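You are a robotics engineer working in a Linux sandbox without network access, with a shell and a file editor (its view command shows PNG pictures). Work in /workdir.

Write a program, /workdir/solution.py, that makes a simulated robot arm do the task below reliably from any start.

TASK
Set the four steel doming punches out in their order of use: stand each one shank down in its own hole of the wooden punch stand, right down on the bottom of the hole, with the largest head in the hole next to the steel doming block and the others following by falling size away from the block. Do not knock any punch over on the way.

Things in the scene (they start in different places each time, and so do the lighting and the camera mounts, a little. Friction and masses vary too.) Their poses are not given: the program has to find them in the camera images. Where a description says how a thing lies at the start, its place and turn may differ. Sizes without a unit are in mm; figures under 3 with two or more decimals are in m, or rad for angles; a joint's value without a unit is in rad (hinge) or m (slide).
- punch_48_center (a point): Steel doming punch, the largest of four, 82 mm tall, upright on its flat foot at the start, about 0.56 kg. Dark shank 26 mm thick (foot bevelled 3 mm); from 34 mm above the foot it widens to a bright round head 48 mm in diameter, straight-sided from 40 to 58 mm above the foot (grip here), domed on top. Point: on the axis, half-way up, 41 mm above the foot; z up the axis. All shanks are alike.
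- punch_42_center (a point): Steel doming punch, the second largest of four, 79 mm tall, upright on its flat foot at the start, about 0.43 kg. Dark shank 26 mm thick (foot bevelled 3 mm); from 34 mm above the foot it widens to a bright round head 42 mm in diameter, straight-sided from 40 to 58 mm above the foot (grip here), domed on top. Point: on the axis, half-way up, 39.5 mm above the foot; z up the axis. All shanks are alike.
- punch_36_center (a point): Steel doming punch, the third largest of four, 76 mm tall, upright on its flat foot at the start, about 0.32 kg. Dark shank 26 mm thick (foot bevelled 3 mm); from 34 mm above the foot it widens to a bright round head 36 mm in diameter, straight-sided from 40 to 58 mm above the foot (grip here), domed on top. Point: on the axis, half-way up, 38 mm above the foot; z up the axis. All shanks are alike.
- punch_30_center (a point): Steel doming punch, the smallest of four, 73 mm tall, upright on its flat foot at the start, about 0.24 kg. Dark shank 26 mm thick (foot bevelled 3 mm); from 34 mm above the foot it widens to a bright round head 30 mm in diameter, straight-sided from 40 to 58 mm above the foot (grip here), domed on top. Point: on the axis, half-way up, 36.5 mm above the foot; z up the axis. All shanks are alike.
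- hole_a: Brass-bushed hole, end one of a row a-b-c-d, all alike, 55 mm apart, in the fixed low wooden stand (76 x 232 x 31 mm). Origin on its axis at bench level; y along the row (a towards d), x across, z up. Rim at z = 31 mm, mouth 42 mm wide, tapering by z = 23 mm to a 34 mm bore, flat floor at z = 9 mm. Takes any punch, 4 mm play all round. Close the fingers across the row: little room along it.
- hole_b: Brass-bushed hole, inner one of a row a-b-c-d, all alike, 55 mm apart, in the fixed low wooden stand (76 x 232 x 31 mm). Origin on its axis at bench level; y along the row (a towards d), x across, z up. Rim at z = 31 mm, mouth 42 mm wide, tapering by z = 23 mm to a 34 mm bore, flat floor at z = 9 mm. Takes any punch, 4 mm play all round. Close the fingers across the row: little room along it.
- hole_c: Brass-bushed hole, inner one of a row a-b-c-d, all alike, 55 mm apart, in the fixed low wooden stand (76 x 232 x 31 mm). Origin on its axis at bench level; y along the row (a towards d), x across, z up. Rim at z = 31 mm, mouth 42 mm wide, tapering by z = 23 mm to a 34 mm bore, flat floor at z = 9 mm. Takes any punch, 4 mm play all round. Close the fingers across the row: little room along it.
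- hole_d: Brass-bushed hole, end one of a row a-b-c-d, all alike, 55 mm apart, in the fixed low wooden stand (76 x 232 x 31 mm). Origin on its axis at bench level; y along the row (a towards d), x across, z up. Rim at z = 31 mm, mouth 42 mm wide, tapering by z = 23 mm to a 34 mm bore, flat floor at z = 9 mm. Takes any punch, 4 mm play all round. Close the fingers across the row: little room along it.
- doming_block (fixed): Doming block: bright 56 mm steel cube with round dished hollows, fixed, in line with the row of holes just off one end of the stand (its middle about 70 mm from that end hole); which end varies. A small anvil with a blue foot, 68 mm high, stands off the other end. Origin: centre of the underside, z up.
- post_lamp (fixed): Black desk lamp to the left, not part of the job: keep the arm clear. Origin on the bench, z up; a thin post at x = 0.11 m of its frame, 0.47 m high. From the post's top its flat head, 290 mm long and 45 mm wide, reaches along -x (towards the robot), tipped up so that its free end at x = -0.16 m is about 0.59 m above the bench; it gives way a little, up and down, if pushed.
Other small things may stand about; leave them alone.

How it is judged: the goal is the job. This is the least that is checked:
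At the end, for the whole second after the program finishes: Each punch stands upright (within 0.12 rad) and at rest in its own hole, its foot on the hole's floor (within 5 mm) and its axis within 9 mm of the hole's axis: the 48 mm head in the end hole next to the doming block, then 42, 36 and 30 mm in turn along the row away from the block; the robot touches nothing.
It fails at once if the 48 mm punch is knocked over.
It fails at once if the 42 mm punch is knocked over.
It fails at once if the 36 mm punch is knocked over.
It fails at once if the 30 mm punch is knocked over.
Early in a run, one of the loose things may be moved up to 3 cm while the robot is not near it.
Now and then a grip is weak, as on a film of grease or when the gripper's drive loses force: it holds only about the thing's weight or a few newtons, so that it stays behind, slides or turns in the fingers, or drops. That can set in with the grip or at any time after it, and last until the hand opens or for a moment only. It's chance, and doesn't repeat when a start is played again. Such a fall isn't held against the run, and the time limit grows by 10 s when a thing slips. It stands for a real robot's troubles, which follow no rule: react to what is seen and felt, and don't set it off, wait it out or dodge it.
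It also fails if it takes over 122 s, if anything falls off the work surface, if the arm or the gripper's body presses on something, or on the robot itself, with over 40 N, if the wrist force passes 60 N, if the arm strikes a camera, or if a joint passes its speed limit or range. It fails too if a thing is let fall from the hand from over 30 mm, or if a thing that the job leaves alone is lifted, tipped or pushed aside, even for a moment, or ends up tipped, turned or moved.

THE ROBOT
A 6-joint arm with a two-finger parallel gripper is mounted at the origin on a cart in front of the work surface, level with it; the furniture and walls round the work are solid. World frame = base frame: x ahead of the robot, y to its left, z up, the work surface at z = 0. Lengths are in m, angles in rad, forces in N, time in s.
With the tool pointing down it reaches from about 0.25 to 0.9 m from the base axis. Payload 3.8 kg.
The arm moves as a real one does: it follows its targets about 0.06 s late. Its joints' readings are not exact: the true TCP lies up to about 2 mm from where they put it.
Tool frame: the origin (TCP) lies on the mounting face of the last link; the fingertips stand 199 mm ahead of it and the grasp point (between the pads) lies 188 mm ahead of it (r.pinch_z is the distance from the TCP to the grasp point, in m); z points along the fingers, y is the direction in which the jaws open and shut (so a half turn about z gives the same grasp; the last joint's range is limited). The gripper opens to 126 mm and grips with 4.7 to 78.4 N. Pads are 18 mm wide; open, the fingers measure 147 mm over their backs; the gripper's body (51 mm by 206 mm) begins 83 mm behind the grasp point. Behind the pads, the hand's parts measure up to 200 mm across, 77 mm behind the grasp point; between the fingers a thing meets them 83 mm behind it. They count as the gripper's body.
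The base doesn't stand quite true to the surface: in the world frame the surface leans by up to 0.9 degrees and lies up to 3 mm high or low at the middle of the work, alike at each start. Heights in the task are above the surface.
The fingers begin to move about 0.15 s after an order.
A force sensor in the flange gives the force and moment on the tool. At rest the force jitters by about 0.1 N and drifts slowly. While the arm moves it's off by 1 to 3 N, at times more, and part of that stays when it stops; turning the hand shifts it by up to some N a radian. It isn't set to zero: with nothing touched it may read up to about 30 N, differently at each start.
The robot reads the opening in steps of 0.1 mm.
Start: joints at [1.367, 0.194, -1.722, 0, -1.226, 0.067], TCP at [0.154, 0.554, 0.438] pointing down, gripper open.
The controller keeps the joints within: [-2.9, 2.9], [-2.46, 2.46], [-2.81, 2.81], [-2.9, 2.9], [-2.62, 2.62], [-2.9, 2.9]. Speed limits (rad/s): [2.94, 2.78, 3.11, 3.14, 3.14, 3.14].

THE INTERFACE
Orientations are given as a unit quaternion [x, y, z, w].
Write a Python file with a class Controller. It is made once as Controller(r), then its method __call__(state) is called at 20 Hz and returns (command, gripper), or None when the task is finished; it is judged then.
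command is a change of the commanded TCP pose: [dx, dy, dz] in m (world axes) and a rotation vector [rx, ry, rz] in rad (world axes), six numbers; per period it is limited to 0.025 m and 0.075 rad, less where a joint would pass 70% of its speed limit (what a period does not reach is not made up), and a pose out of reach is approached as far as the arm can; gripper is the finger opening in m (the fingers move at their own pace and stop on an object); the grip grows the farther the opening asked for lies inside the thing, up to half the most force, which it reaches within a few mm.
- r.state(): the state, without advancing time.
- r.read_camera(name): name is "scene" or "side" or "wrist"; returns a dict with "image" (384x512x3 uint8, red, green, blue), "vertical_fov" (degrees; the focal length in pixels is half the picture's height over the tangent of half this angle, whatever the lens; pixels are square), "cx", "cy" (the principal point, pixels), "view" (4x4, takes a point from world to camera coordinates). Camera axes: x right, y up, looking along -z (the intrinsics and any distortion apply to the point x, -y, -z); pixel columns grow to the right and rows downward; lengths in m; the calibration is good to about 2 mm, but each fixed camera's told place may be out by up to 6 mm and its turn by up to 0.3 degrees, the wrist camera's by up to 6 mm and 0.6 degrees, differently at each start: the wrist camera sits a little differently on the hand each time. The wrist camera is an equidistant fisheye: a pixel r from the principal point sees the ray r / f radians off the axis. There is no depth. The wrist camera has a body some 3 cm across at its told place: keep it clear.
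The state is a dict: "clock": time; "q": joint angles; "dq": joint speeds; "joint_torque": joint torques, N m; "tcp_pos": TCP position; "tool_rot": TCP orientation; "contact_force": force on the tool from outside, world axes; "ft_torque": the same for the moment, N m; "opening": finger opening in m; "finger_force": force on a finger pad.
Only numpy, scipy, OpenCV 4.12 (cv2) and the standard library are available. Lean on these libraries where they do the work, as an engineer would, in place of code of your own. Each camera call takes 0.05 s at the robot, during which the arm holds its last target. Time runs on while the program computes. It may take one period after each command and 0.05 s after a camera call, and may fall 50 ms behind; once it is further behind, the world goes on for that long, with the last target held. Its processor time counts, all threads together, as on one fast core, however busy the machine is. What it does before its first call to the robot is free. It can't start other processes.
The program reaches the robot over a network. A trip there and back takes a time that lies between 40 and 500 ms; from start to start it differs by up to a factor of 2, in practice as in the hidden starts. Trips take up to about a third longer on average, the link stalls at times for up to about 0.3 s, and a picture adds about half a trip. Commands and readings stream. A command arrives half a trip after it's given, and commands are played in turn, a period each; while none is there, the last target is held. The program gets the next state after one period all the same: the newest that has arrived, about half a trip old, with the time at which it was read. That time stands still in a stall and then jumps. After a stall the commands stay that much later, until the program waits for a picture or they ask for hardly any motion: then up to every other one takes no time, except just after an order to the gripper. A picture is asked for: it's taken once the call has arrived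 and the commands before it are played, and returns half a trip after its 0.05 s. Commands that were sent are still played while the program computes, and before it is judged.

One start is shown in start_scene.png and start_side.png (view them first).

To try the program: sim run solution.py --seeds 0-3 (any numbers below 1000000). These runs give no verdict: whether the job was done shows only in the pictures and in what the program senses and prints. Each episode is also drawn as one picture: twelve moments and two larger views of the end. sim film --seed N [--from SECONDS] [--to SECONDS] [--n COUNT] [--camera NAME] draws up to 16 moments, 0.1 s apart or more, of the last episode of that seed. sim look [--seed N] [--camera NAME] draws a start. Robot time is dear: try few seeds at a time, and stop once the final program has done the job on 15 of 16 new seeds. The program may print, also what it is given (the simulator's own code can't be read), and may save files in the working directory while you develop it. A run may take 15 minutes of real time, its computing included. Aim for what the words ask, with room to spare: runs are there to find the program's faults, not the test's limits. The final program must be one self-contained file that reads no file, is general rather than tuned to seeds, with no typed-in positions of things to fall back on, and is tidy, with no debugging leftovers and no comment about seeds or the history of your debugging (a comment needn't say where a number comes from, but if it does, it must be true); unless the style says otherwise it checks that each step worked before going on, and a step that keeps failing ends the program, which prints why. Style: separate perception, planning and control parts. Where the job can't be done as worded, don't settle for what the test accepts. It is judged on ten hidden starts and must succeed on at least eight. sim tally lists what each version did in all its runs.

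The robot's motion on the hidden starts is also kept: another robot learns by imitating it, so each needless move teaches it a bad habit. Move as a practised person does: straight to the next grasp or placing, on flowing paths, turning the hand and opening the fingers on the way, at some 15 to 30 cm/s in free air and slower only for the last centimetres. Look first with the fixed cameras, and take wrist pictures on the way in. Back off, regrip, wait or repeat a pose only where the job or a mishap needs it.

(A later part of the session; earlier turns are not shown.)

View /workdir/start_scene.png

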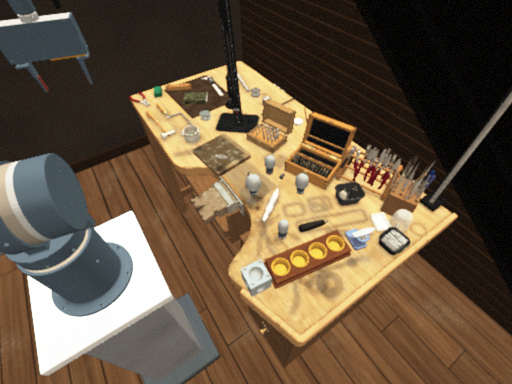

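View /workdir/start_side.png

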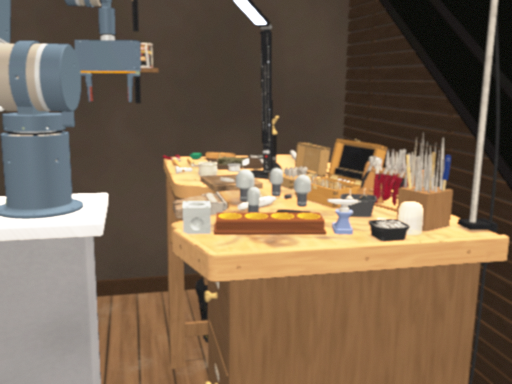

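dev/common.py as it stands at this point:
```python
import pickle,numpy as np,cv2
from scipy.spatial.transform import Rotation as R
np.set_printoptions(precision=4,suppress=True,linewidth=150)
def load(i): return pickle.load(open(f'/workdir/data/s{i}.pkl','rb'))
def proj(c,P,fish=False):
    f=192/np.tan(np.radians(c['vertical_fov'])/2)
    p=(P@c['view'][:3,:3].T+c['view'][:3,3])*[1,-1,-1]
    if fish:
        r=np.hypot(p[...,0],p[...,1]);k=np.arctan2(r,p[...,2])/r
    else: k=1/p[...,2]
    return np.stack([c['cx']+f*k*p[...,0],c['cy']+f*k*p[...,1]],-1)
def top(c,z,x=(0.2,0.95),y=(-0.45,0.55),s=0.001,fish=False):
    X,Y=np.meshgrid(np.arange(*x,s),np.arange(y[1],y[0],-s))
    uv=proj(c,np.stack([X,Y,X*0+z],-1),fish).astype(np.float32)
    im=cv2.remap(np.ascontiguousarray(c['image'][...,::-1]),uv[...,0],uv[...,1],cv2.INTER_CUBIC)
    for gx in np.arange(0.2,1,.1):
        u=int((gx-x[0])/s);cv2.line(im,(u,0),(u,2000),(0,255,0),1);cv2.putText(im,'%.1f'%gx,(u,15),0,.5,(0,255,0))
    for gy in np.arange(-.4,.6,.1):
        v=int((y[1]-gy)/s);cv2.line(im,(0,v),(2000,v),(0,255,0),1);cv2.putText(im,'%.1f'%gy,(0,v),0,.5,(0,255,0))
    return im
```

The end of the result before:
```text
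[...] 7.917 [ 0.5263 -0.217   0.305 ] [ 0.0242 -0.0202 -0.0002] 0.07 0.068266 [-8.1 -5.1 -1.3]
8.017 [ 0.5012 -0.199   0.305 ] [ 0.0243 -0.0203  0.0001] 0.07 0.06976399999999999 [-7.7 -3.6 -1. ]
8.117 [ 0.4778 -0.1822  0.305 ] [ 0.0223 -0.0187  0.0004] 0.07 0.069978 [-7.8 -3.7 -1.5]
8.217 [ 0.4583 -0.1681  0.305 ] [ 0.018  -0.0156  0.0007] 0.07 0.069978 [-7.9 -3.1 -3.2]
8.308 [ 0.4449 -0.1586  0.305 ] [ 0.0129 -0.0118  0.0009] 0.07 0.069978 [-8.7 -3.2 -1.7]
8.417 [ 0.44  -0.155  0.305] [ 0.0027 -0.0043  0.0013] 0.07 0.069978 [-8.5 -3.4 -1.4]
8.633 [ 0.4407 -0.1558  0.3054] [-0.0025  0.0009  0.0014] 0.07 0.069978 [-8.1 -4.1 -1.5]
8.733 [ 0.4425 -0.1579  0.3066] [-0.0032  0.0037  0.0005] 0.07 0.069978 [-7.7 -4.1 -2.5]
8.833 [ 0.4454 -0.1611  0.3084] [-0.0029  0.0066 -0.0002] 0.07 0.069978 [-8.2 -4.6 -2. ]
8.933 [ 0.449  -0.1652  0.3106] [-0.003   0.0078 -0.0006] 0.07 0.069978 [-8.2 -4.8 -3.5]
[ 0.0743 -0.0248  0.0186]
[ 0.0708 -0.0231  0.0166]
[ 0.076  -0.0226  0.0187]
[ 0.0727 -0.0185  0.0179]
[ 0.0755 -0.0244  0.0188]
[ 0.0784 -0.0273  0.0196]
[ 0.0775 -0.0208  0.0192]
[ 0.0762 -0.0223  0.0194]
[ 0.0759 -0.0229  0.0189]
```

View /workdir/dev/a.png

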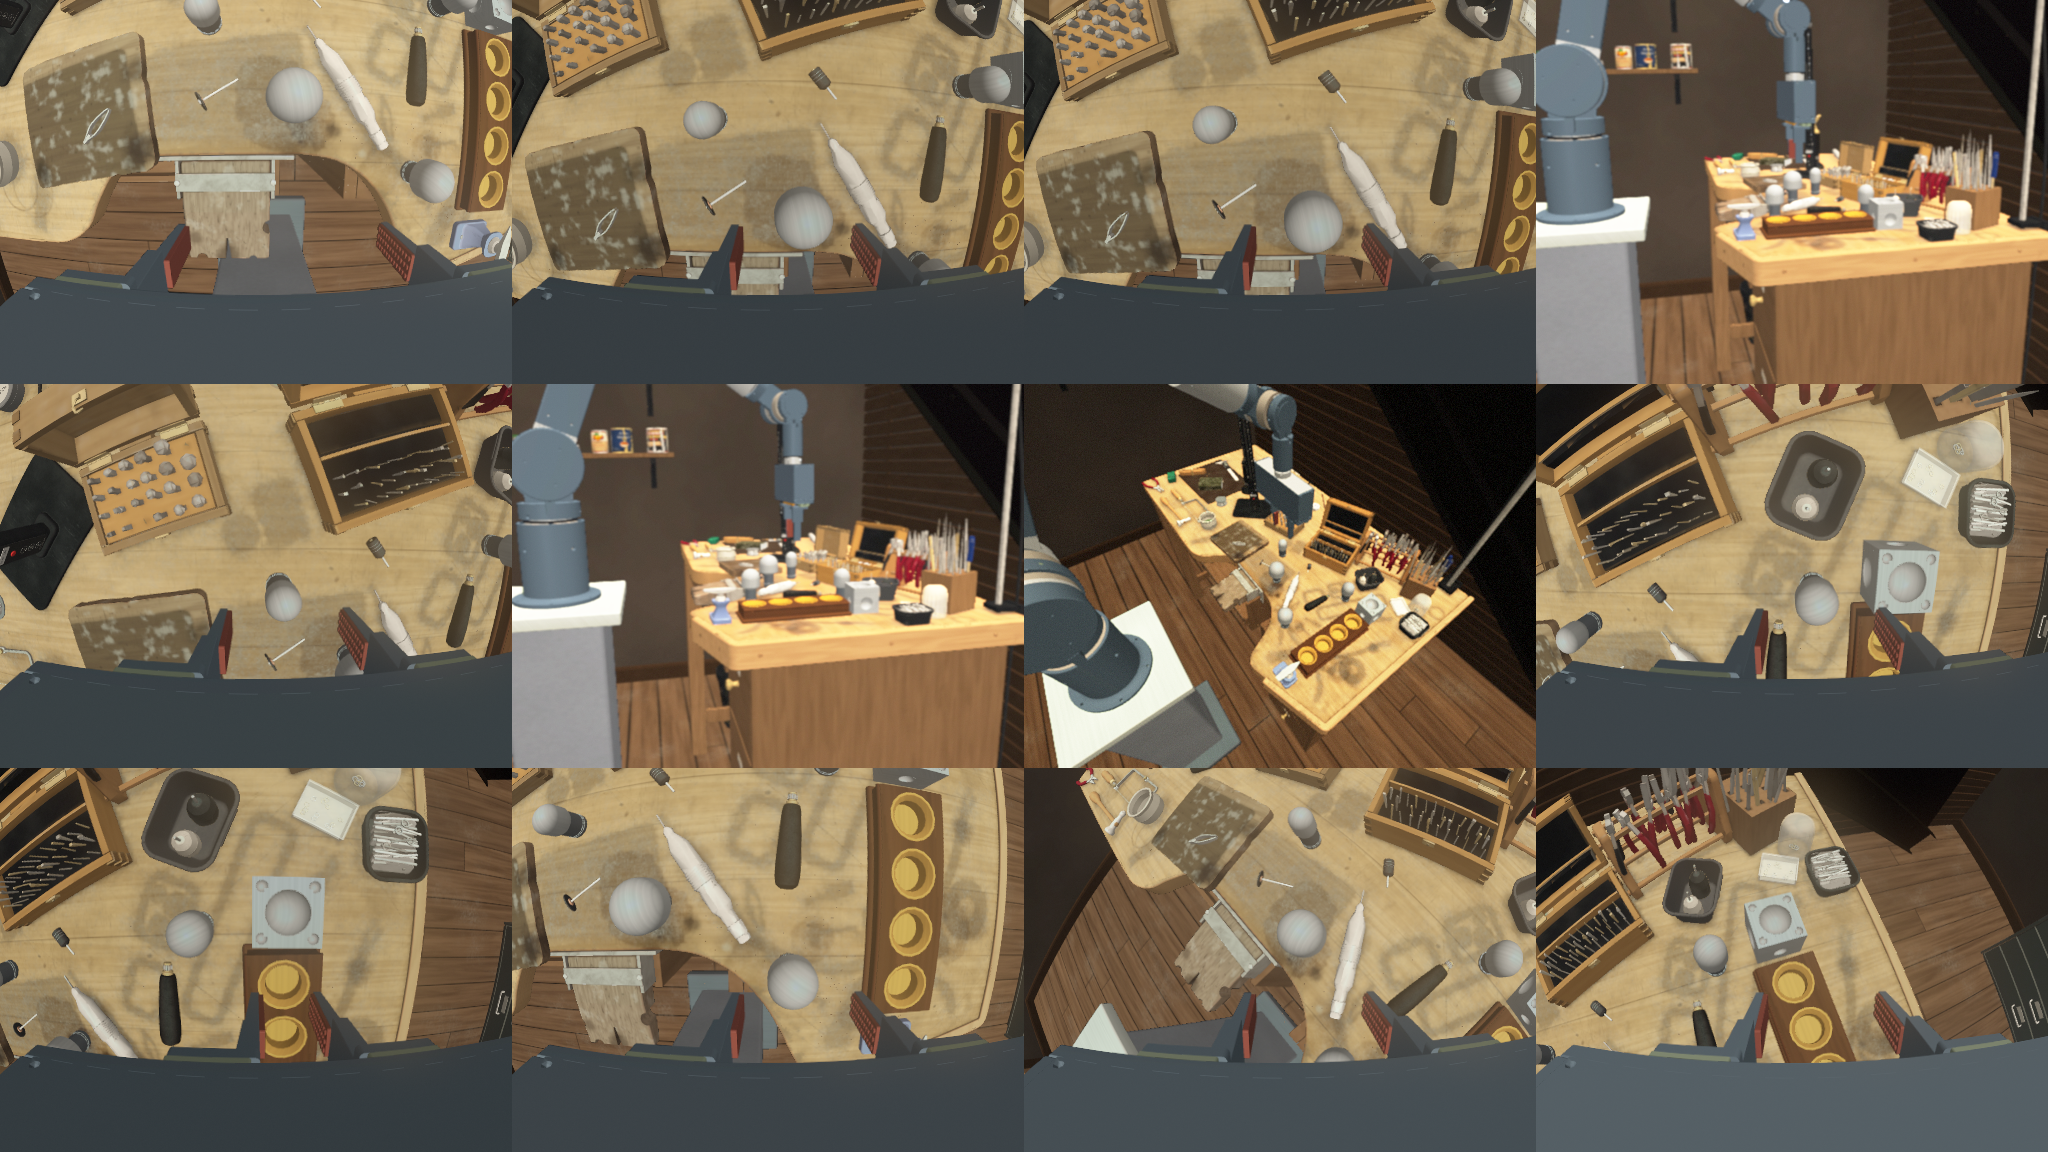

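```bash
cd /workdir; cat > dev/v4.py <<'E'
from common import *
def ray(c,u,v):
    f=192/np.tan(np.radians(c['vertical_fov'])/2);T=np.linalg.inv(c['view'])
    d=T[:3,:3]@[(u-c['cx'])/f,-(v-c['cy'])/f,-1];return T[:3,3],d/np.linalg.norm(d)
for i in range(12):
    d=load(i);c=d['side'];m=(c['image'].min(2)>200).astype(np.uint8);m[60:]=0;m[:,:200]=0;m[:,330:]=0
    v,u=np.nonzero(m);rows=[r for r in np.unique(v)][1:-7];cu=[u[v==r].mean() for r in rows];k=np.polyfit(rows,cu,1)
    o,a=ray(c,np.polyval(k,0),0);_,b=ray(c,np.polyval(k,v.max()),v.max())
    # post: darkest vertical line in both
    X,Y=np.meshgrid(np.arange(.55,.8,.004),np.arange(.2,.55,.004));sc=0
    for n in('scene','side'):
        g=cv2.GaussianBlur(d[n]['image'][...,0].astype(np.float32),(0,0),2.5)
        for z in np.arange(.03,.2 if n=='scene' else .45,.02):
            uv=proj(d[n],np.stack([X,Y,X*0+z],-1)).astype(np.float32);sc=sc+cv2.remap(g,uv[...,0],uv[...,1],1)
    j=np.argmin(sc)
    t=top(d['scene'],.01,x=(.5,.85),y=(.2,.55));t=cv2.medianBlur(t,5);dt=cv2.distanceTransform((t[...,2]<100).astype(np.uint8),2,5);vv,uu=np.nonzero(dt>dt.max()*.9)
    n=np.cross(a,b);ps=np.radians(np.arange(-180,-90,.5));e=np.abs(np.c_[.27*np.cos(ps),.27*np.sin(ps),ps*0+.12]@n)
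    print(X.flat[j].round(3),Y.flat[j].round(3),'plate',(.5+uu.mean()/1e3).round(3),(.55-vv.mean()/1e3).round(3),dt.max(),'psi',np.degrees(ps[e.argmin()]),'low end',o+b*(.34-o[1])/b[1])
log,pics=pickle.load(open('data/explore.pkl','rb'))
cv2.imwrite('dev/a.png',np.hstack([cv2.resize(pics[i]['image'][...,::-1],None,fx=2,fy=2,interpolation=cv2.INTER_CUBIC) for i in(4,9)]))
E
python3 dev/v4.py; sim film --seed 1 --from 1 --to 5.3 --n 6
```

View /workdir/dev/a.png

View /workdir/pics/film_13_1.png

```text
0.678 0.412 plate 0.651 0.348 60.9752 psi -131.5 low end [0.6285 0.34   0.4789]
0.678 0.408 plate 0.705 0.547 71.70078 psi -133.0 low end [0.6322 0.34   0.4763]
0.678 0.42 plate 0.677 0.461 66.510086 psi -132.5 low end [0.6223 0.34   0.4864]
0.642 0.344 plate 0.695 0.547 74.91009 psi -132.0 low end [0.6288 0.34   0.4727]
0.678 0.42 plate 0.698 0.547 70.128685 psi -133.5 low end [0.6264 0.34   0.4789]
0.654 0.364 plate 0.7 0.547 73.725586 psi -134.0 low end [0.6224 0.34   0.4845]
0.686 0.436 plate 0.663 0.386 63.387615 psi -133.5 low end [0.6287 0.34   0.4853]
0.646 0.344 plate 0.707 0.547 70.92558 psi -133.0 low end [0.6209 0.34   0.4811]
0.658 0.356 plate 0.654 0.337 59.941086 psi -132.5 low end [0.6304 0.34   0.4789]
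0.646 0.352 plate 0.684 0.476 67.90698 psi -132.5 low end [0.6178 0.34   0.4814]
0.666 0.388 plate 0.655 0.352 60.9752 psi -132.0 low end [0.624 0.34  0.485]
0.674 0.412 plate 0.695 0.547 75.69458 psi -132.0 low end [0.623  0.34   0.4852]
picture: /workdir/pics/part_0_1.png
```

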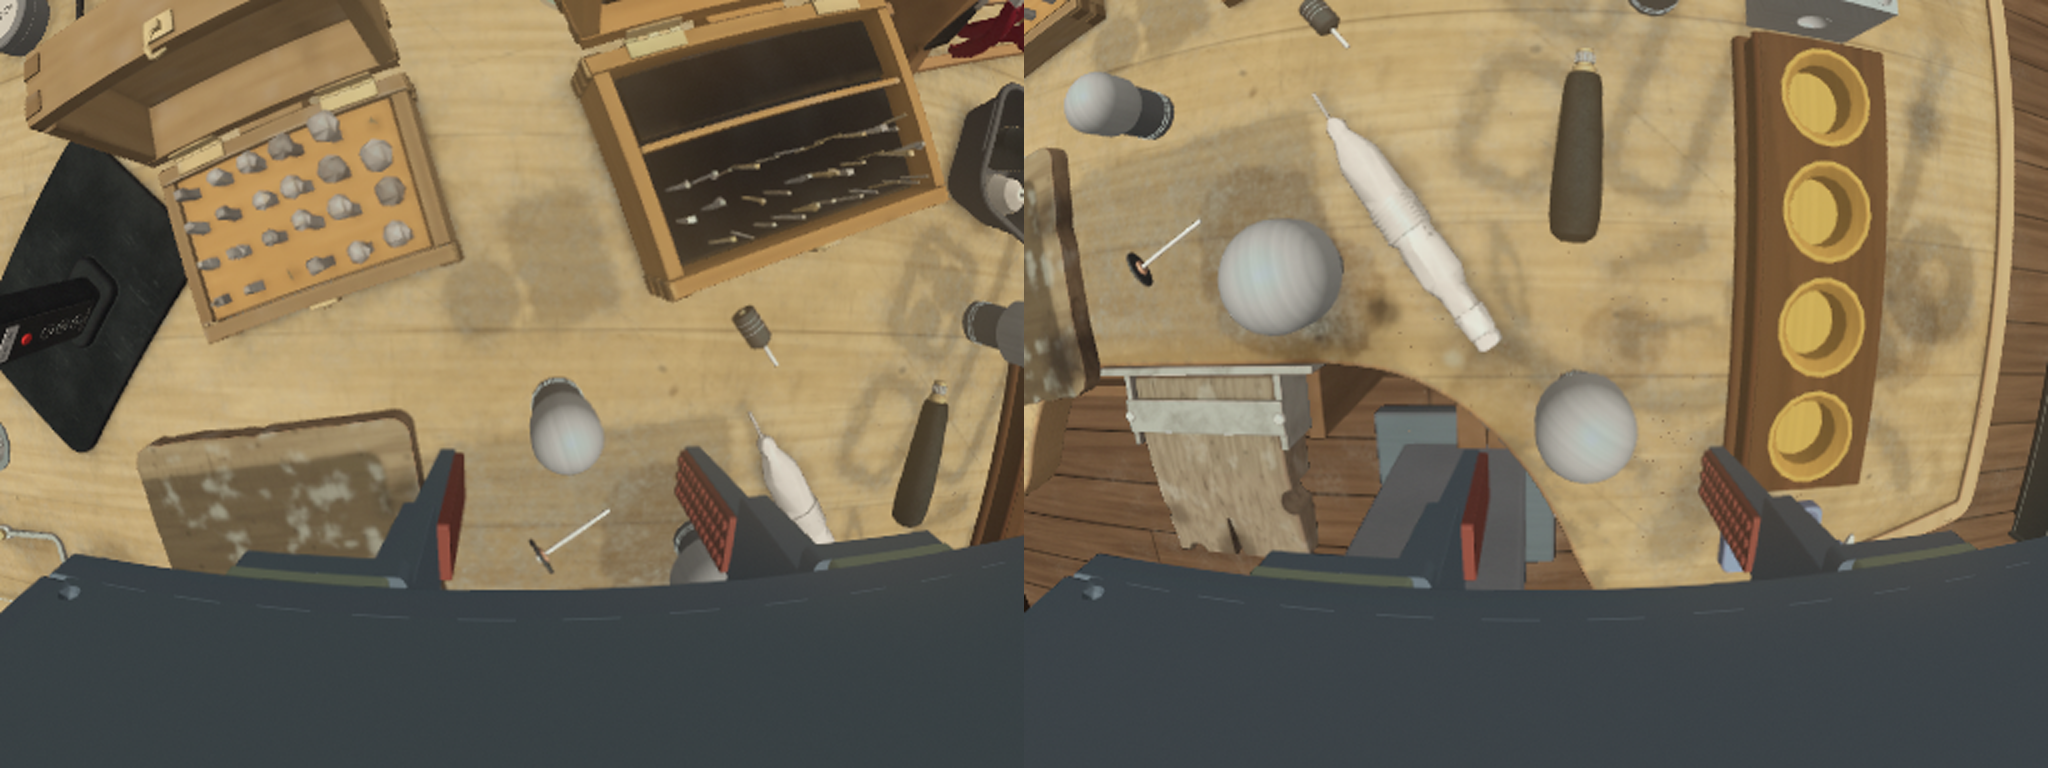

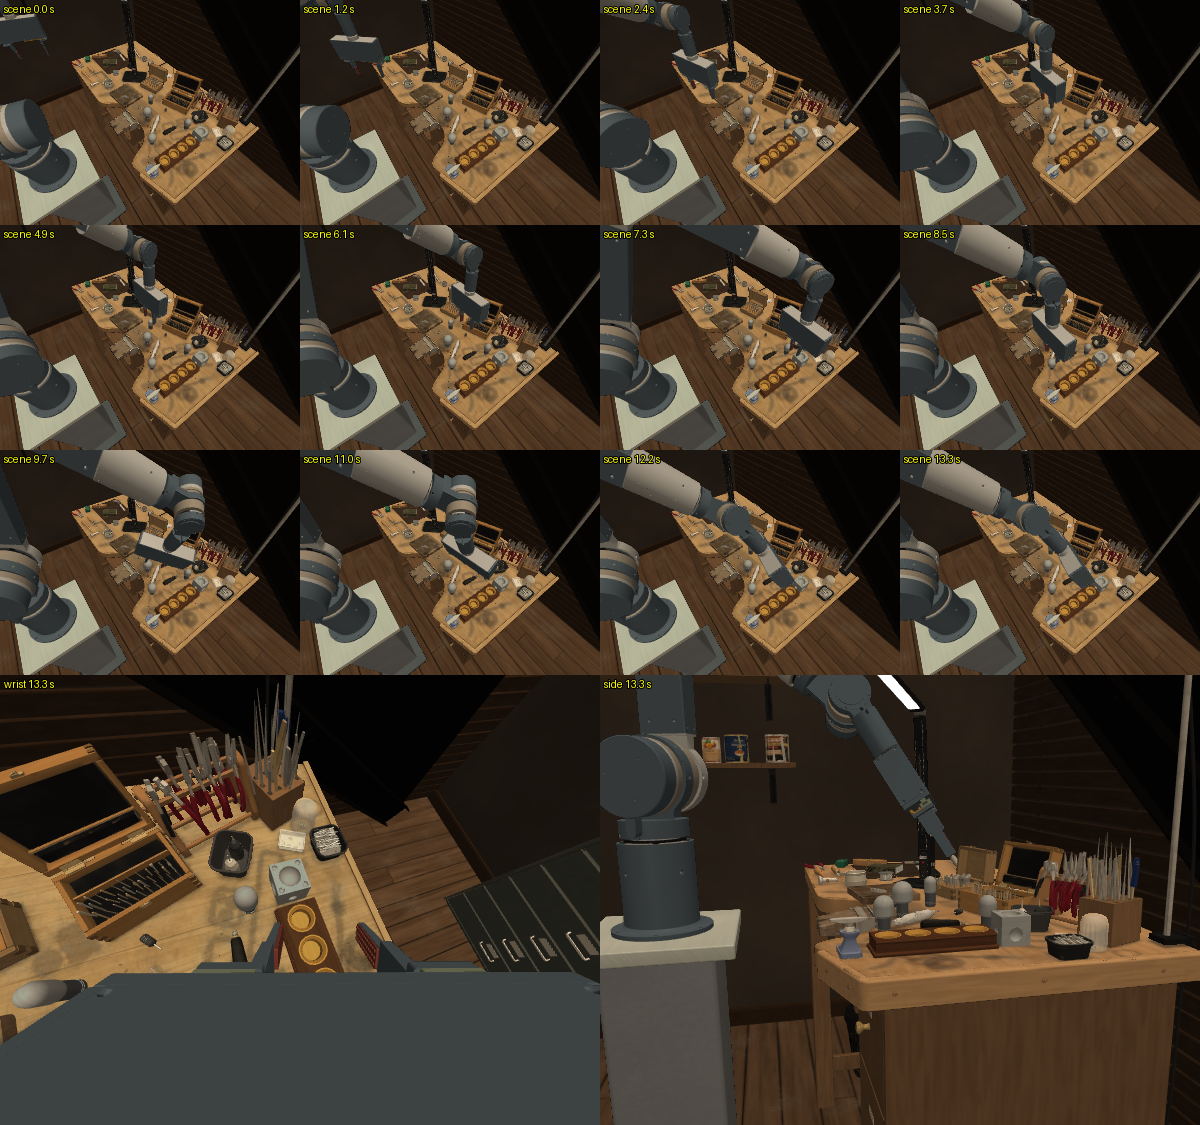

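```bash
cd /workdir; cat > dev/p1.py <<'E'
"""Stand four doming punches in the punch stand, by falling size away from the doming block.

Perception  fits outline models of the punches, the holes and the finger pads to pictures.
Planning    chooses grasps and makes smooth paths that clear the things and the lamp.
Control     streams the paths, checks each step by sight or touch and deals with slips.

Lengths are in m, angles in rad, forces in N. Positions are in the world frame.
"""
from dataclasses import dataclass, field, replace
from functools import cached_property
from itertools import combinations

import cv2
import numpy as np
from scipy import ndimage
from scipy.optimize import least_squares
from scipy.spatial.transform import Rotation

cv2.setNumThreads(1)

UP = np.array([0.0, 0.0, 1.0])

# The things. Heights on a punch count from its foot, the others from the bench.
HEAD_SIZES = (0.048, 0.042, 0.036, 0.030)
SHANK_RADIUS, BEVEL = 0.013, 0.003
NECK_Z, BAND_BOTTOM, BAND_TOP = 0.034, 0.040, 0.058
HOLE_PITCH, BUSH_RADIUS, RIM_Z, FLOOR_Z = 0.055, 0.0225, 0.031, 0.009
BLOCK_GAP, BLOCK_SIZE, ANVIL_HEIGHT = 0.070, 0.056, 0.068
LAMP_POST_Z, LAMP_TIP_Z, LAMP_REACH = 0.47, 0.59, 0.27

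# The robot.
PERIOD = 0.05
REACH = (0.25, 0.90)
PAD_WIDTH, PAD_THICKNESS, PAD_ROOT, PAD_TIP = 0.018, 0.003, 0.155, 0.199


def unit(v):
    return v / np.maximum(np.linalg.norm(v, axis=-1, keepdims=True), 1e-12)


def heading(angle):
    """Level unit vector(s) at an angle from the x axis."""
    return np.stack([np.cos(angle), np.sin(angle), np.zeros_like(angle)], axis=-1)


def level_distance(a, b):
    return np.linalg.norm((a - b)[..., :2], axis=-1)


def in_reach(points):
    radius = level_distance(points, 0.0)
    return (radius > REACH[0]) & (radius < REACH[1])


def circle(centre, axis, radius, count=36):
    first = unit(np.cross(axis, np.eye(3)[np.argmin(np.abs(axis))]))
    turn = heading(np.linspace(0, 2 * np.pi, count, endpoint=False))
    return centre + radius * turn @ np.array([first, np.cross(axis, first), axis])


def arc_lengths(points):
    return np.r_[0.0, np.cumsum(np.linalg.norm(np.diff(points, axis=0), axis=1))]


def interpolate(at, knots, values):
    return np.stack([np.interp(at, knots, column) for column in values.T], axis=-1)


@dataclass
class Punch:
    size: float
    foot: np.ndarray
    axis: np.ndarray = field(default_factory=UP.copy)

    @property
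    def height(self):
        return BAND_TOP + self.size / 2

    @property
    def upright(self):
        return self.axis[2] > 0.9

    def at(self, height):
        return self.foot + height * self.axis

    @property
    def head(self):
        return self.at((BAND_BOTTOM + BAND_TOP) / 2)

    def moved(self, shift):
        return replace(self, foot=self.foot + shift)

    def parts(self):
        """Point clouds of the two convex parts: head, shank."""
        ring = circle(0.0, self.axis, 1.0)
        radius, latitude = self.size / 2, np.linspace(0, np.pi / 2, 9)
        head = (np.r_[NECK_Z, BAND_BOTTOM, BAND_TOP + radius * np.sin(latitude)],
                np.r_[SHANK_RADIUS, radius, radius * np.cos(latitude)])
        shank = np.r_[0, BEVEL, NECK_Z], SHANK_RADIUS - np.r_[BEVEL, 0, 0]
        return [(self.at(z[:, None, None]) + r[:, None, None] * ring).reshape(-1, 3)
                for z, r in (head, shank)]


@dataclass
class Stand:
    centre: np.ndarray  # middle of the row, at bench level
    angle: float        # direction of the row, away from the block

    @property
    def along(self):
        return heading(self.angle)

    def hole(self, size):
        """The hole that belongs to a head size, at bench level."""
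        return self.centre + (HEAD_SIZES.index(size) - 1.5) * HOLE_PITCH * self.along

    def ends(self):
        """Where the block and the anvil stand."""
        return [self.centre + side * (1.5 * HOLE_PITCH + BLOCK_GAP) * self.along
                for side in (-1, 1)]

    def rims(self, sizes):
        return [circle(self.hole(size) + RIM_Z * UP, UP, BUSH_RADIUS) for size in sizes]

    def seated(self, size):
        return Punch(size, self.hole(size) + FLOOR_Z * UP)


class Failure(Exception):
    """A step cannot be done; the message says why."""


# ======================================================================================
# Perception
# ======================================================================================

class Picture:
    """A camera image with its geometry and the colour measures that the fits use."""

    def __init__(self, reading, fisheye=False, correction=np.eye(4)):
        self.red, self.green, self.blue = cv2.split(reading["image"].astype(np.float32))
        self.focal = self.red.shape[0] / 2 / np.tan(np.radians(reading["vertical_fov"]) / 2)
        self.principal = np.array([reading["cx"], reading["cy"]])
        self.fisheye = fisheye
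        self.view = correction @ np.diag([1.0, -1.0, -1.0, 1.0]) @ reading["view"]
        self.origin = np.linalg.inv(self.view)[:3, 3]

    def project(self, points):
        p = points @ self.view[:3, :3].T + self.view[:3, 3]
        if self.fisheye:
            off_axis = np.arctan2(np.linalg.norm(p[..., :2], axis=-1, keepdims=True), p[..., 2:])
            return self.principal + self.focal * off_axis * unit(p[..., :2])
        return self.principal + self.focal * p[..., :2] / p[..., 2:]

    def ray(self, pixels):
        p = (np.asarray(pixels) - self.principal) / self.focal
        r = np.linalg.norm(p, axis=-1, keepdims=True)
        off_axis = r if self.fisheye else np.arctan(r)
        local = np.concatenate([np.sin(off_axis) * unit(p), np.cos(off_axis)], axis=-1)
        return local @ self.view[:3, :3]

    def at_height(self, pixels, z):
        ray = self.ray(pixels)
        return self.origin + ray * (z - self.origin[2]) / ray[..., 2:]

    def scale(self, points):
        """Pixels per metre at the points."""
        return self.focal / np.linalg.norm(points - self.origin, axis=-1)

    @cached_property
    def steel(self):
        """1 on colourless things, 0 on wood and brass."""
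        return np.clip(((self.blue + 5) / (self.red + 5) - 0.6) / 0.35, 0, 1)

    @cached_property
    def bright_steel(self):
        return self.steel * np.clip((self.blue - 60) / 40, 0, 1)

    @cached_property
    def dark(self):
        return np.clip((190 - self.red) / 80, 0, 1)

    @cached_property
    def brass(self):
        return (self.green - self.blue) / 100

    @cached_property
    def pad_red(self):
        redness = (self.red - self.green - np.abs(self.green - self.blue)) / (self.red + 5)
        return np.clip((redness - 0.08) / 0.2, 0, 1)


def sample(measure, pixels, outside=0.0):
    return ndimage.map_coordinates(measure, [pixels[..., 1], pixels[..., 0]], order=1, cval=outside)


def peaks(measure, spacing, least):
    """Local maxima as (column, row), strongest first."""
    rows, columns = np.nonzero((measure == ndimage.maximum_filter(measure, spacing))
                               & (measure > least))
    return np.c_[columns, rows][np.argsort(-measure[rows, columns])]


def outline(parts, count):
    """Points on the joint outline of projected convex parts, with outward normals.

    Each point is a blend of two model points, so that it moves with the model.
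    Returns (first indices, second indices, blend weights, normals).
    """
    hulls = [cv2.convexHull(p.astype(np.float32), returnPoints=False).ravel() for p in parts]
    polygons = [p[hull].astype(np.float32) for p, hull in zip(parts, hulls)]
    found, offset = [], 0
    for part, hull, polygon in zip(parts, hulls, polygons):
        loop = np.r_[hull, hull[0]]
        length = arc_lengths(part[loop])
        place = np.interp((np.arange(count) + 0.5) / count * length[-1], length, range(len(loop)))
        edge, weight = place.astype(int), (place % 1)[:, None]
        a, b = loop[edge], loop[edge + 1]
        normals = unit(part[b] - part[a])[:, ::-1] * [1, -1]
        free = [all(other is polygon or cv2.pointPolygonTest(other, tuple(p), True) < -1
                    for other in polygons) for p in part[a] + weight * (part[b] - part[a])]
        found.append((a[free] + offset, b[free] + offset, weight[free], normals[free]))
        offset += len(part)
    return [np.concatenate(column) for column in zip(*found)]


def find_edges(measure, pixels, normals, reach, least_drop=0.25):
    """Where the measure drops most steeply along each normal, and whether it drops at all."""
    steps = np.arange(-reach - 2, reach + 2.01, 0.25)
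    profile = sample(measure, pixels[:, None] + steps[:, None] * normals[:, None], np.nan)
    drop = np.nan_to_num(profile[:, :-8] - profile[:, 8:]).clip(0)
    steps = steps[4:-4]
    best = steps[np.argmax(drop * (np.abs(steps) <= reach), axis=1)]
    weight = (drop * (np.abs(steps - best[:, None]) <= 1.5)) ** 2 + 1e-12
    offset = weight @ steps / weight.sum(axis=1)
    return pixels + offset[:, None] * normals, weight.max(axis=1) > least_drop ** 2


def fit_outline(measure, model, spread, reaches=(4, 2), count=40):
    """Fit the parameters of model(x) -> projected convex parts to the edges of a measure.

    The parameters start at zero and are expected to stay within about `spread`.
    Returns them and the share of the outline that lies on an edge.
    """
    spread = np.asarray(spread)
    x = np.zeros(len(spread))
    for reach in reaches:
        a, b, weight, normals = outline(model(x * spread), count)

        def points(x):
            cloud = np.concatenate(model(x * spread))
            return cloud[a] + weight * (cloud[b] - cloud[a])

        def misfit(x):
            return np.sum((points(x) - edges) * normals, axis=1)[seen]

        edges, seen = find_edges(measure, points(x), normals, reach)
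        x = least_squares(lambda x: np.r_[misfit(x), 0.4 * x], x, loss="cauchy",
                          f_scale=reach / 3, max_nfev=8, ftol=1e-3).x
    return x * spread, np.sum(np.abs(misfit(x)) < 1.0) / len(seen)


def calibrate_wrist(picture, state):
    """Correction of the wrist camera's told place, from where it sees the finger pads."""
    tool = Rotation.from_quat(state["tool_rot"])
    pads = [state["tcp_pos"] + tool.apply([(x * PAD_WIDTH / 2, side * (state["opening"] / 2 + y), z)
                                           for x in (-1, 1) for y in (0, PAD_THICKNESS)
                                           for z in (PAD_ROOT, PAD_TIP)]) for side in (-1, 1)]

    def correction(x):
        return np.block([[Rotation.from_rotvec(x[3:]).as_matrix(), x[:3, None]], [np.eye(4)[3]]])

    def model(x):
        shift = np.linalg.solve(picture.view, correction(x) @ picture.view)
        return [picture.project(pad @ shift[:3, :3].T + shift[:3, 3]) for pad in pads]

    x, support = fit_outline(picture.pad_red, model, [0.003] * 3 + [0.003] * 3, (14, 8, 4, 2), 60)
    if support < 0.5:
        raise Failure("the wrist camera does not see the finger pads")
    return correction(x)


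def match_punch(picture, guess, radius):
    """Slide a punch's silhouette about the guess. Returns the best place and its score."""
    scale = picture.scale(guess.head)
    parts = [picture.project(part) for part in guess.parts()]
    border, slack = max(2, round(0.004 * scale)), max(1, round(radius * scale))
    corner = np.floor(np.concatenate(parts).min(axis=0)).astype(int) - border
    size = np.ceil(np.concatenate(parts).max(axis=0)).astype(int) + border + 1 - corner
    head, shank = (cv2.fillConvexPoly(np.zeros(size[::-1] * 4, np.uint8),
                                      cv2.convexHull(np.int32((p - corner) * 4 + 2)), 1)[2::4, 2::4] > 0
                   for p in parts)
    shank &= ~head
    around = ndimage.binary_dilation(head | shank, iterations=border) & ~head & ~shank

    def mean(measure, mask):
        window = cv2.getRectSubPix(measure, tuple(size + 2 * slack), tuple(corner + (size - 1) / 2))
        return cv2.matchTemplate(window, np.float32(mask / max(mask.sum(), 1)), cv2.TM_CCORR)

    shank_share = min(0.5, 4 * shank.sum() / head.sum())
    score = (mean(picture.bright_steel, head) - mean(picture.bright_steel, around)
             - shank_share * (1 - mean(picture.dark, shank)))
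    _, best, _, place = cv2.minMaxLoc(score)
    head_at = picture.at_height(picture.project(guess.head) + place - slack, guess.head[2])
    return guess.moved(head_at - guess.head), best


def fit_punch(picture, guess, height_spread=0.0, size_spread=0.0):
    """Refine a punch's place, and its height or head size if those are given a spread."""
    def punch(x):
        return replace(guess, foot=guess.foot + x[:3], size=guess.size + x[3])

    x, support = fit_outline(picture.steel, lambda x: [picture.project(p) for p in punch(x).parts()],
                             [0.01, 0.01, height_spread, size_spread],
                             (5, 2) if picture.fisheye else (2, 1.5))
    return punch(x), support


def head_candidates(picture, z):
    """Middles of the bright steel patches within reach that are about as thick as a head."""
    depth = cv2.distanceTransform(np.uint8(picture.bright_steel > 0.5), cv2.DIST_L2, 5)
    pixels = peaks(cv2.GaussianBlur(depth, (0, 0), 1), 5, 1.5)
    points = picture.at_height(pixels, z)
    radius = depth[pixels[:, 1], pixels[:, 0]] / picture.scale(points)
    return points[in_reach(points) & (radius > 0.3 * HEAD_SIZES[-1]) & (radius < 0.75 * HEAD_SIZES[0])]


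def find_punches(scene, stand):
    """The four upright punches in the scene picture, by head size."""
    matches = []
    for point in head_candidates(scene, BAND_TOP):
        if min(level_distance(point, end) for end in stand.ends()) > 0.8 * BLOCK_SIZE:
            matches += [match_punch(scene, Punch(size, point - BAND_TOP * UP), 0.008)
                        for size in HEAD_SIZES]
    found = []
    for punch, score in sorted(matches, key=lambda match: -match[1]):
        if all(level_distance(punch.foot, other.foot) > 0.035 for other in found):
            if DEBUG: print(round(score,2), end=' ')
            if score > 0.3 and len(found) < len(HEAD_SIZES)+DEBUG*2:
                found.append(fit_punch(scene, punch, size_spread=0.01)[0])
            elif DEBUG: break
    found = found[:4]
    if len(found) < len(HEAD_SIZES):
        raise Failure(f"only {len(found)} of the four punches are to be seen")
    found.sort(key=lambda punch: -punch.size)
    if DEBUG: print([round(p.size*1000,1) for p in found])
    return {size: replace(punch, size=size) for size, punch in zip(HEAD_SIZES, found)}


def fit_stand(picture, guess, sizes, height_spread, reaches):
    """Refine the stand's pose from the brass rims of the holes for the given sizes."""
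    def stand(x):
        return Stand(guess.centre + x[:3], guess.angle + x[3])

    x, support = fit_outline(picture.brass,
                             lambda x: [picture.project(rim) for rim in stand(x).rims(sizes)],
                             [0.01, 0.01, height_spread, 0.03], reaches, 30)
    return stand(x), support


def bench_map(picture, measure, z, cell):
    """A measure as seen from straight above at a height. Returns it and its cells' places."""
    x, y = np.meshgrid(np.arange(0, REACH[1], cell), np.arange(-REACH[1], REACH[1], cell))
    places = np.stack([x, y, np.full_like(x, z)], axis=-1)
    return sample(measure, picture.project(places)), places


def blob_response(image, inner, outer):
    """Mean within a disc less the mean in the ring round it (radii in cells)."""
    span = np.arange(-int(outer), int(outer) + 1)
    radius = np.hypot(*np.meshgrid(span, span))
    disc, ring = radius <= inner, (radius > inner) & (radius <= outer)
    return cv2.filter2D(image, -1, disc / disc.sum() - ring / ring.sum())


def find_stand(scene):
    """The row of four brass bushes, pointing away from the doming block."""
    cell = 0.003
    brass, places = bench_map(scene, scene.brass, RIM_Z, cell)
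    response = blob_response(brass, BUSH_RADIUS / cell, 1.35 * BUSH_RADIUS / cell) * in_reach(places)
    rows = [np.linspace(a, b, 4) for a, b in combinations(peaks(response, 9, 0.2)[:12], 2)
            if abs(np.linalg.norm(a - b) * cell - 3 * HOLE_PITCH) < 0.012]
    if not rows:
        raise Failure("the stand is not to be seen")
    row = max(rows, key=lambda row: sample(response, row).min()).astype(int)
    first, last = places[row[[0, -1], 1], row[[0, -1], 0]]
    guess = Stand((first + last) / 2 - RIM_Z * UP, np.arctan2(*(last - first)[1::-1]))
    stand, support = fit_stand(scene, guess, HEAD_SIZES, 0.0, (2, 1.5))
    if support < 0.5:
        raise Failure("the stand's holes are not to be seen")

    # The block's top is steel all over; the anvil is narrow and shows its blue foot.
    blueness = np.float32(scene.blue > 1.25 * scene.red)
    tops = [scene.project(np.concatenate([circle(end + BLOCK_SIZE * UP, UP, radius)
                                          for radius in (0.012, 0.018, 0.024)]))
            for end in stand.ends()]
    near, far = (np.mean(sample(scene.bright_steel - blueness, top)) for top in tops)
    if DEBUG: print('stand', support, near, far)
    if abs(near - far) < 0.1:
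        raise Failure("cannot tell the doming block from the anvil")
    return stand if near > far else replace(stand, angle=stand.angle + np.pi)


def find_lamp(scene, side):
    """Points along the middle of the lamp's head.

    The side camera sees the lit head from below, which gives the head's direction and the
    bearing of the post. The scene camera finds the black foot along that bearing.
    """
    lit = np.minimum(side.red, side.blue) > 225
    labels, count = ndimage.label(ndimage.binary_opening(lit, np.ones((4, 4))))
    strips = [side.ray(np.argwhere(labels == k + 1)[:, ::-1]) for k in range(count)]
    strips = [rays for rays in strips if rays[:, 2].min() > 0.06]
    if not strips:
        raise Failure("the lamp's head is not to be seen")
    rays = max(strips, key=len)
    root = rays[rays[:, 2] <= np.percentile(rays[:, 2], 5)].mean(axis=0)

    cell = 0.005
    dark, places = bench_map(scene, scene.dark, 0.01, cell)
    off_bearing = np.abs((places - side.origin) @ unit(np.cross(root, UP)))
    response = blob_response(dark, 0.06 / cell, 0.11 / cell) * in_reach(places) * (off_bearing < 0.02)
    post = places.reshape(-1, 3)[np.argmax(response)] * [1, 1, 0] + LAMP_POST_Z * UP

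    plane_normal = np.linalg.svd(rays, full_matrices=False)[2][2]
    inwards = np.arctan2(-post[1], -post[0]) + np.linspace(-0.9, 0.9, 181)
    spans = LAMP_REACH * heading(inwards) + (LAMP_TIP_Z - LAMP_POST_Z) * UP
    return np.linspace(post, post + spans[np.argmin(np.abs(spans @ plane_normal))], 12)
DEBUG=0
E
cat > dev/t1.py <<'E'
from common import *
import p1,time
from p1 import *
p1.DEBUG=1
for i in range(12):
    d=load(i);t=time.time();sc=Picture(d['scene']);st=find_stand(sc);P=find_punches(sc,st);L=find_lamp(sc,Picture(d['side']))
    C=calibrate_wrist(Picture(d['wrist'],True),d['state'])
    print(i,st,'\n  ',[p.foot[:2] for p in P.values()],'\n  ',L[0],L[-1],C[:3,3]*1e3,np.degrees(R.from_matrix(C[:3,:3]).as_rotvec()),round(time.time()-t,2))
# pad dims
out=[]
for i in range(12):
    d=load(i);s=d['state'];C=calibrate_wrist(Picture(d['wrist'],True),s);pic=Picture(d['wrist'],True,C);tool=R.from_quat(s['tool_rot'])
    def model(v):
        return [pic.project(s['tcp_pos']+v[:3]+tool.apply([(x*(PAD_WIDTH+v[3])/2,sd*(s['opening']/2+y),z) for x in(-1,1) for y in(0,PAD_THICKNESS+v[4]) for z in(PAD_ROOT+v[5],PAD_TIP)])) for sd in(-1,1)]
    v,su=fit_outline(pic.pad_red,model,[.005]*6,(4,2,2),80)
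    g=np.r_[s['tcp_pos']+tool.apply([0,0,.188]),1];p0=Picture(d['wrist'],True)
    out.append(np.r_[v*1e3,su,tool.inv().apply((np.linalg.inv(p0.view)@pic.view@(g+np.r_[v[:3],0])-g)[:3])*1e3])
    if i==0:
        im=cv2.resize(d['wrist']['image'][...,::-1],None,fx=6,fy=6,interpolation=cv2.INTER_NEAREST)
        for p in model(v): cv2.polylines(im,[cv2.convexHull(np.int32(p*6+3))],True,(0,255,0))
        cv2.imwrite('dev/a.png',im[1250:1850,900:2700])
print(np.array(out),np.mean(out,0))
E
python3 dev/t1.py
```

View /workdir/dev/a.png

```text
stand 0.575 0.81556517 0.9813176
0.72 0.72 0.69 0.63 0.5 0.43 0.3 [np.float64(45.1), np.float64(38.8), np.float64(34.9), np.float64(27.4)]
0 Stand(centre=array([ 0.5014, -0.3146,  0.    ]), angle=np.float64(3.063479405744058)) 
   [array([0.5942, 0.1021]), array([0.5832, 0.0116]), array([ 0.488 , -0.0016]), array([ 0.4167, -0.2035])] 
   [0.635 0.36  0.47 ] [0.4461 0.1671 0.59  ] [ 1.2885  5.4975 -7.1416] [-0.1037  0.3777  0.1297] 0.23
stand 0.65 0.6484066 0.9000149
0.69 0.64 0.59 0.59 0.47 0.45 0.33 [np.float64(45.3), np.float64(38.4), np.float64(31.6), np.float64(24.2)]
1 Stand(centre=array([ 0.5037, -0.274 ,  0.    ]), angle=np.float64(3.129128480994053)) 
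   [array([ 0.5139, -0.0114]), array([ 0.4396, -0.1566]), array([ 0.6417, -0.1936]), array([0.5978, 0.0708])] 
   [0.635 0.355 0.47 ] [0.4338 0.175  0.59  ] [-5.1387  4.4995 -6.8998] [-0.099   0.5719  0.2328] 0.25
stand 0.5916666666666667 0.9733003 0.59940994
0.78 0.71 0.69 0.66 0.57 0.51 0.5 [np.float64(44.7), np.float64(40.5), np.float64(33.0), np.float64(25.9)]
2 Stand(centre=array([ 0.4859, -0.3001,  0.    ]), angle=np.float64(2.9622699936194685)) 
   [array([0.5821, 0.1074]), array([ 0.4806, -0.0043]), array([ 0.5913, -0.1905]), array([ 0.5564, -0.1297])] 
   [0.63 0.36 0.47] [0.4417 0.1665 0.59  ] [-1.3016  6.152  -4.5677] [-0.0365  1.04    0.6308] 0.29
stand 0.625 0.6449238 0.95974165
0.78 0.75 0.73 0.56 0.55 0.5 0.46 [np.float64(45.4), np.float64(43.2), np.float64(39.3), np.float64(32.2)]
3 Stand(centre=array([ 0.4818, -0.3065,  0.    ]), angle=np.float64(3.0749905907405304)) 
   [array([ 0.7024, -0.3876]), array([ 0.5788, -0.1267]), array([0.5   , 0.0209]), array([ 0.447 , -0.1718])] 
   [0.635 0.35  0.47 ] [0.4419 0.1613 0.59  ] [ 0.1642  2.5203 -9.1455] [-0.0898  0.2184  0.202 ] 0.28
stand 0.7083333333333334 0.5719968 0.9908523
0.67 0.67 0.66 0.55 0.54 0.52 0.49 [np.float64(46.4), np.float64(39.2), np.float64(33.9), np.float64(28.1)]
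4 Stand(centre=array([ 0.5207, -0.2944,  0.    ]), angle=np.float64(2.9615116689731713)) 
   [array([0.5286, 0.0264]), array([0.5798, 0.0931]), array([ 0.6238, -0.1791]), array([ 0.4319, -0.1778])] 
   [0.625 0.355 0.47 ] [0.4324 0.1658 0.59  ] [-3.2146 -0.4647 -1.9266] [-0.0803  1.2929  0.1746] 0.29
stand 0.6583333333333333 0.98482585 0.60194844
0.75 0.67 0.67 0.57 0.54 0.51 0.51 [np.float64(46.1), np.float64(41.6), np.float64(39.1), np.float64(33.4)]
5 Stand(centre=array([ 0.517, -0.281,  0.   ]), angle=np.float64(-0.13412126729101476)) 
   [array([ 0.4028, -0.1636]), array([ 0.7017, -0.3796]), array([ 0.5536, -0.1218]), array([0.6058, 0.052 ])] 
   [0.63  0.355 0.47 ] [0.4349 0.1684 0.59  ] [-2.1889 -2.7637 -4.7155] [-0.0605  1.4874  0.7235] 0.27
stand 0.6416666666666667 0.9216624 0.5037908
0.77 0.75 0.73 0.68 0.62 0.5 0.47 [np.float64(45.8), np.float64(41.5), np.float64(33.7), np.float64(28.1)]
6 Stand(centre=array([ 0.5084, -0.2955,  0.    ]), angle=np.float64(-0.13975185445000543)) 
   [array([0.5968, 0.098 ]), array([0.5243, 0.027 ]), array([ 0.6454, -0.106 ]), array([ 0.4686, -0.1655])] 
   [0.635 0.365 0.47 ] [0.4396 0.1787 0.59  ] [ -0.2285   3.349  -10.4529] [-0.1632  0.8747  0.1093] 0.27
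stand 0.7 0.5946152 0.97649676
0.71 0.7 0.61 0.58 0.53 0.52 0.51 [np.float64(55.5), np.float64(44.3), np.float64(41.3), np.float64(26.9)]
7 Stand(centre=array([ 0.5061, -0.277 ,  0.    ]), angle=np.float64(2.9866904249491246)) 
   [array([ 0.6855, -0.3836]), array([ 0.5621, -0.1293]), array([ 0.4898, -0.0281]), array([ 0.6411, -0.1706])] 
   [0.63  0.355 0.47 ] [0.4406 0.1626 0.59  ] [-3.065   2.4995 -8.0956] [-0.1534  0.6668  0.0265] 0.26
stand 0.6583333333333333 0.9409907 0.57425696
0.69 0.63 0.59 0.53 0.52 0.48 0.47 [np.float64(46.4), np.float64(38.9), np.float64(33.8), np.float64(26.0)]
8 Stand(centre=array([ 0.4975, -0.2769,  0.    ]), angle=np.float64(-0.026519261907849905)) 
   [array([ 0.4164, -0.1553]), array([0.6085, 0.0393]), array([0.5343, 0.0212]), array([ 0.5821, -0.1257])] 
   [0.635 0.35  0.47 ] [0.4327 0.1712 0.59  ] [-4.5778  3.3681 -7.2778] [-0.1837  1.167   0.7781] 0.23
stand 0.6083333333333333 0.9998755 0.6404007
0.8 0.79 0.76 0.75 0.61 0.53 0.46 [np.float64(46.1), np.float64(41.6), np.float64(33.9), np.float64(28.0)]
9 Stand(centre=array([ 0.5177, -0.302 ,  0.    ]), angle=np.float64(-0.028450215459132608)) 
   [array([ 0.555, -0.161]), array([0.5019, 0.0182]), array([0.599 , 0.0325]), array([ 0.635 , -0.1533])] 
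   [0.63 0.36 0.47] [0.4398 0.1684 0.59  ] [-0.4032  2.8404 -7.8848] [0.0568 1.1857 0.3001] 0.28
stand 0.6416666666666667 0.50032 0.9033866
0.67 0.67 0.58 0.54 0.46 0.46 0.39 [np.float64(46.1), np.float64(38.9), np.float64(31.5), np.float64(25.1)]
10 Stand(centre=array([ 0.527 , -0.3004,  0.    ]), angle=np.float64(2.9712421890781)) 
   [array([ 0.4904, -0.0007]), array([ 0.4407, -0.1558]), array([0.5881, 0.0698]), array([ 0.5641, -0.1833])] 
   [0.635 0.365 0.47 ] [0.4472 0.171  0.59  ] [-5.5759  4.5082 -2.5378] [-0.1122  0.7649  0.1393] 0.23
stand 0.6333333333333333 0.61180574 0.9777379
0.8 0.76 0.75 0.73 0.52 0.44 0.41 [np.float64(45.4), np.float64(37.6), np.float64(31.3), np.float64(27.1)]
11 Stand(centre=array([ 0.5094, -0.2768,  0.    ]), angle=np.float64(3.1424575359076736)) 
   [array([ 0.5231, -0.0059]), array([0.5739, 0.0937]), array([ 0.5933, -0.1108]), array([ 0.4127, -0.189 ])] 
   [0.625 0.35  0.47 ] [0.437  0.1562 0.59  ] [-1.4714  6.0702 -3.152 ] [-0.0696  1.3827  0.4315] 0.3
[[ 0.3955  0.5036 -4.6637 -2.5322  0.2418 -4.4866  0.8812 -3.2036  2.6969 -3.9523]
 [ 0.4524  0.1855 -4.6303 -2.8163  0.571  -3.8034  0.8938 -2.5997 -3.0074 -3.5744]
 [ 0.2591  0.5836 -4.3304 -2.2307  0.0761 -4.4272  0.8938 -4.3851  1.8652 -2.2043]
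 [ 0.3755  0.5842 -3.8383 -2.4301  0.1633 -3.8632  0.9563  0.2579  0.9698 -5.8734]
 [ 0.2676  0.5577 -2.0582 -2.2664 -0.0066 -2.4473  0.8125  1.3876  0.9694 -0.3465]
 [ 0.3137  0.2581 -6.2537 -2.7537  0.6253 -5.1723  0.7875  3.906   2.5804  1.618 ]
 [ 0.291   0.6109 -4.9021 -2.431   0.1813 -4.7501  0.8688 -0.3201  2.6836 -6.6439]
 [ 0.3879  0.2765 -3.8751 -2.5642  0.4006 -3.4572  0.9375 -0.3606 -0.6167 -5.0636]
 [ 0.3435  0.3955 -4.5781 -2.3341  0.1857 -4.3711  0.8625 -1.6515 -0.9417 -4.127 ]
 [ 0.3387  0.7289 -5.0688 -2.4314  0.0848 -5.1301  0.8688  0.2632  3.4542 -3.7319]
 [ 0.3087  0.5063 -4.4948 -2.3844  0.1648 -4.454   0.875  -3.4401 -2.9888  0.4169]
 [ 0.2265  0.5219 -4.294  -2.1683  0.0822 -4.4097  0.925  -4.7209  2.8955 -1.0284]] [ 0.33    0.4761 -4.4156 -2.4452  0.2309 -4.231   0.8802 -1.2389  0.88   -2.8759]
```

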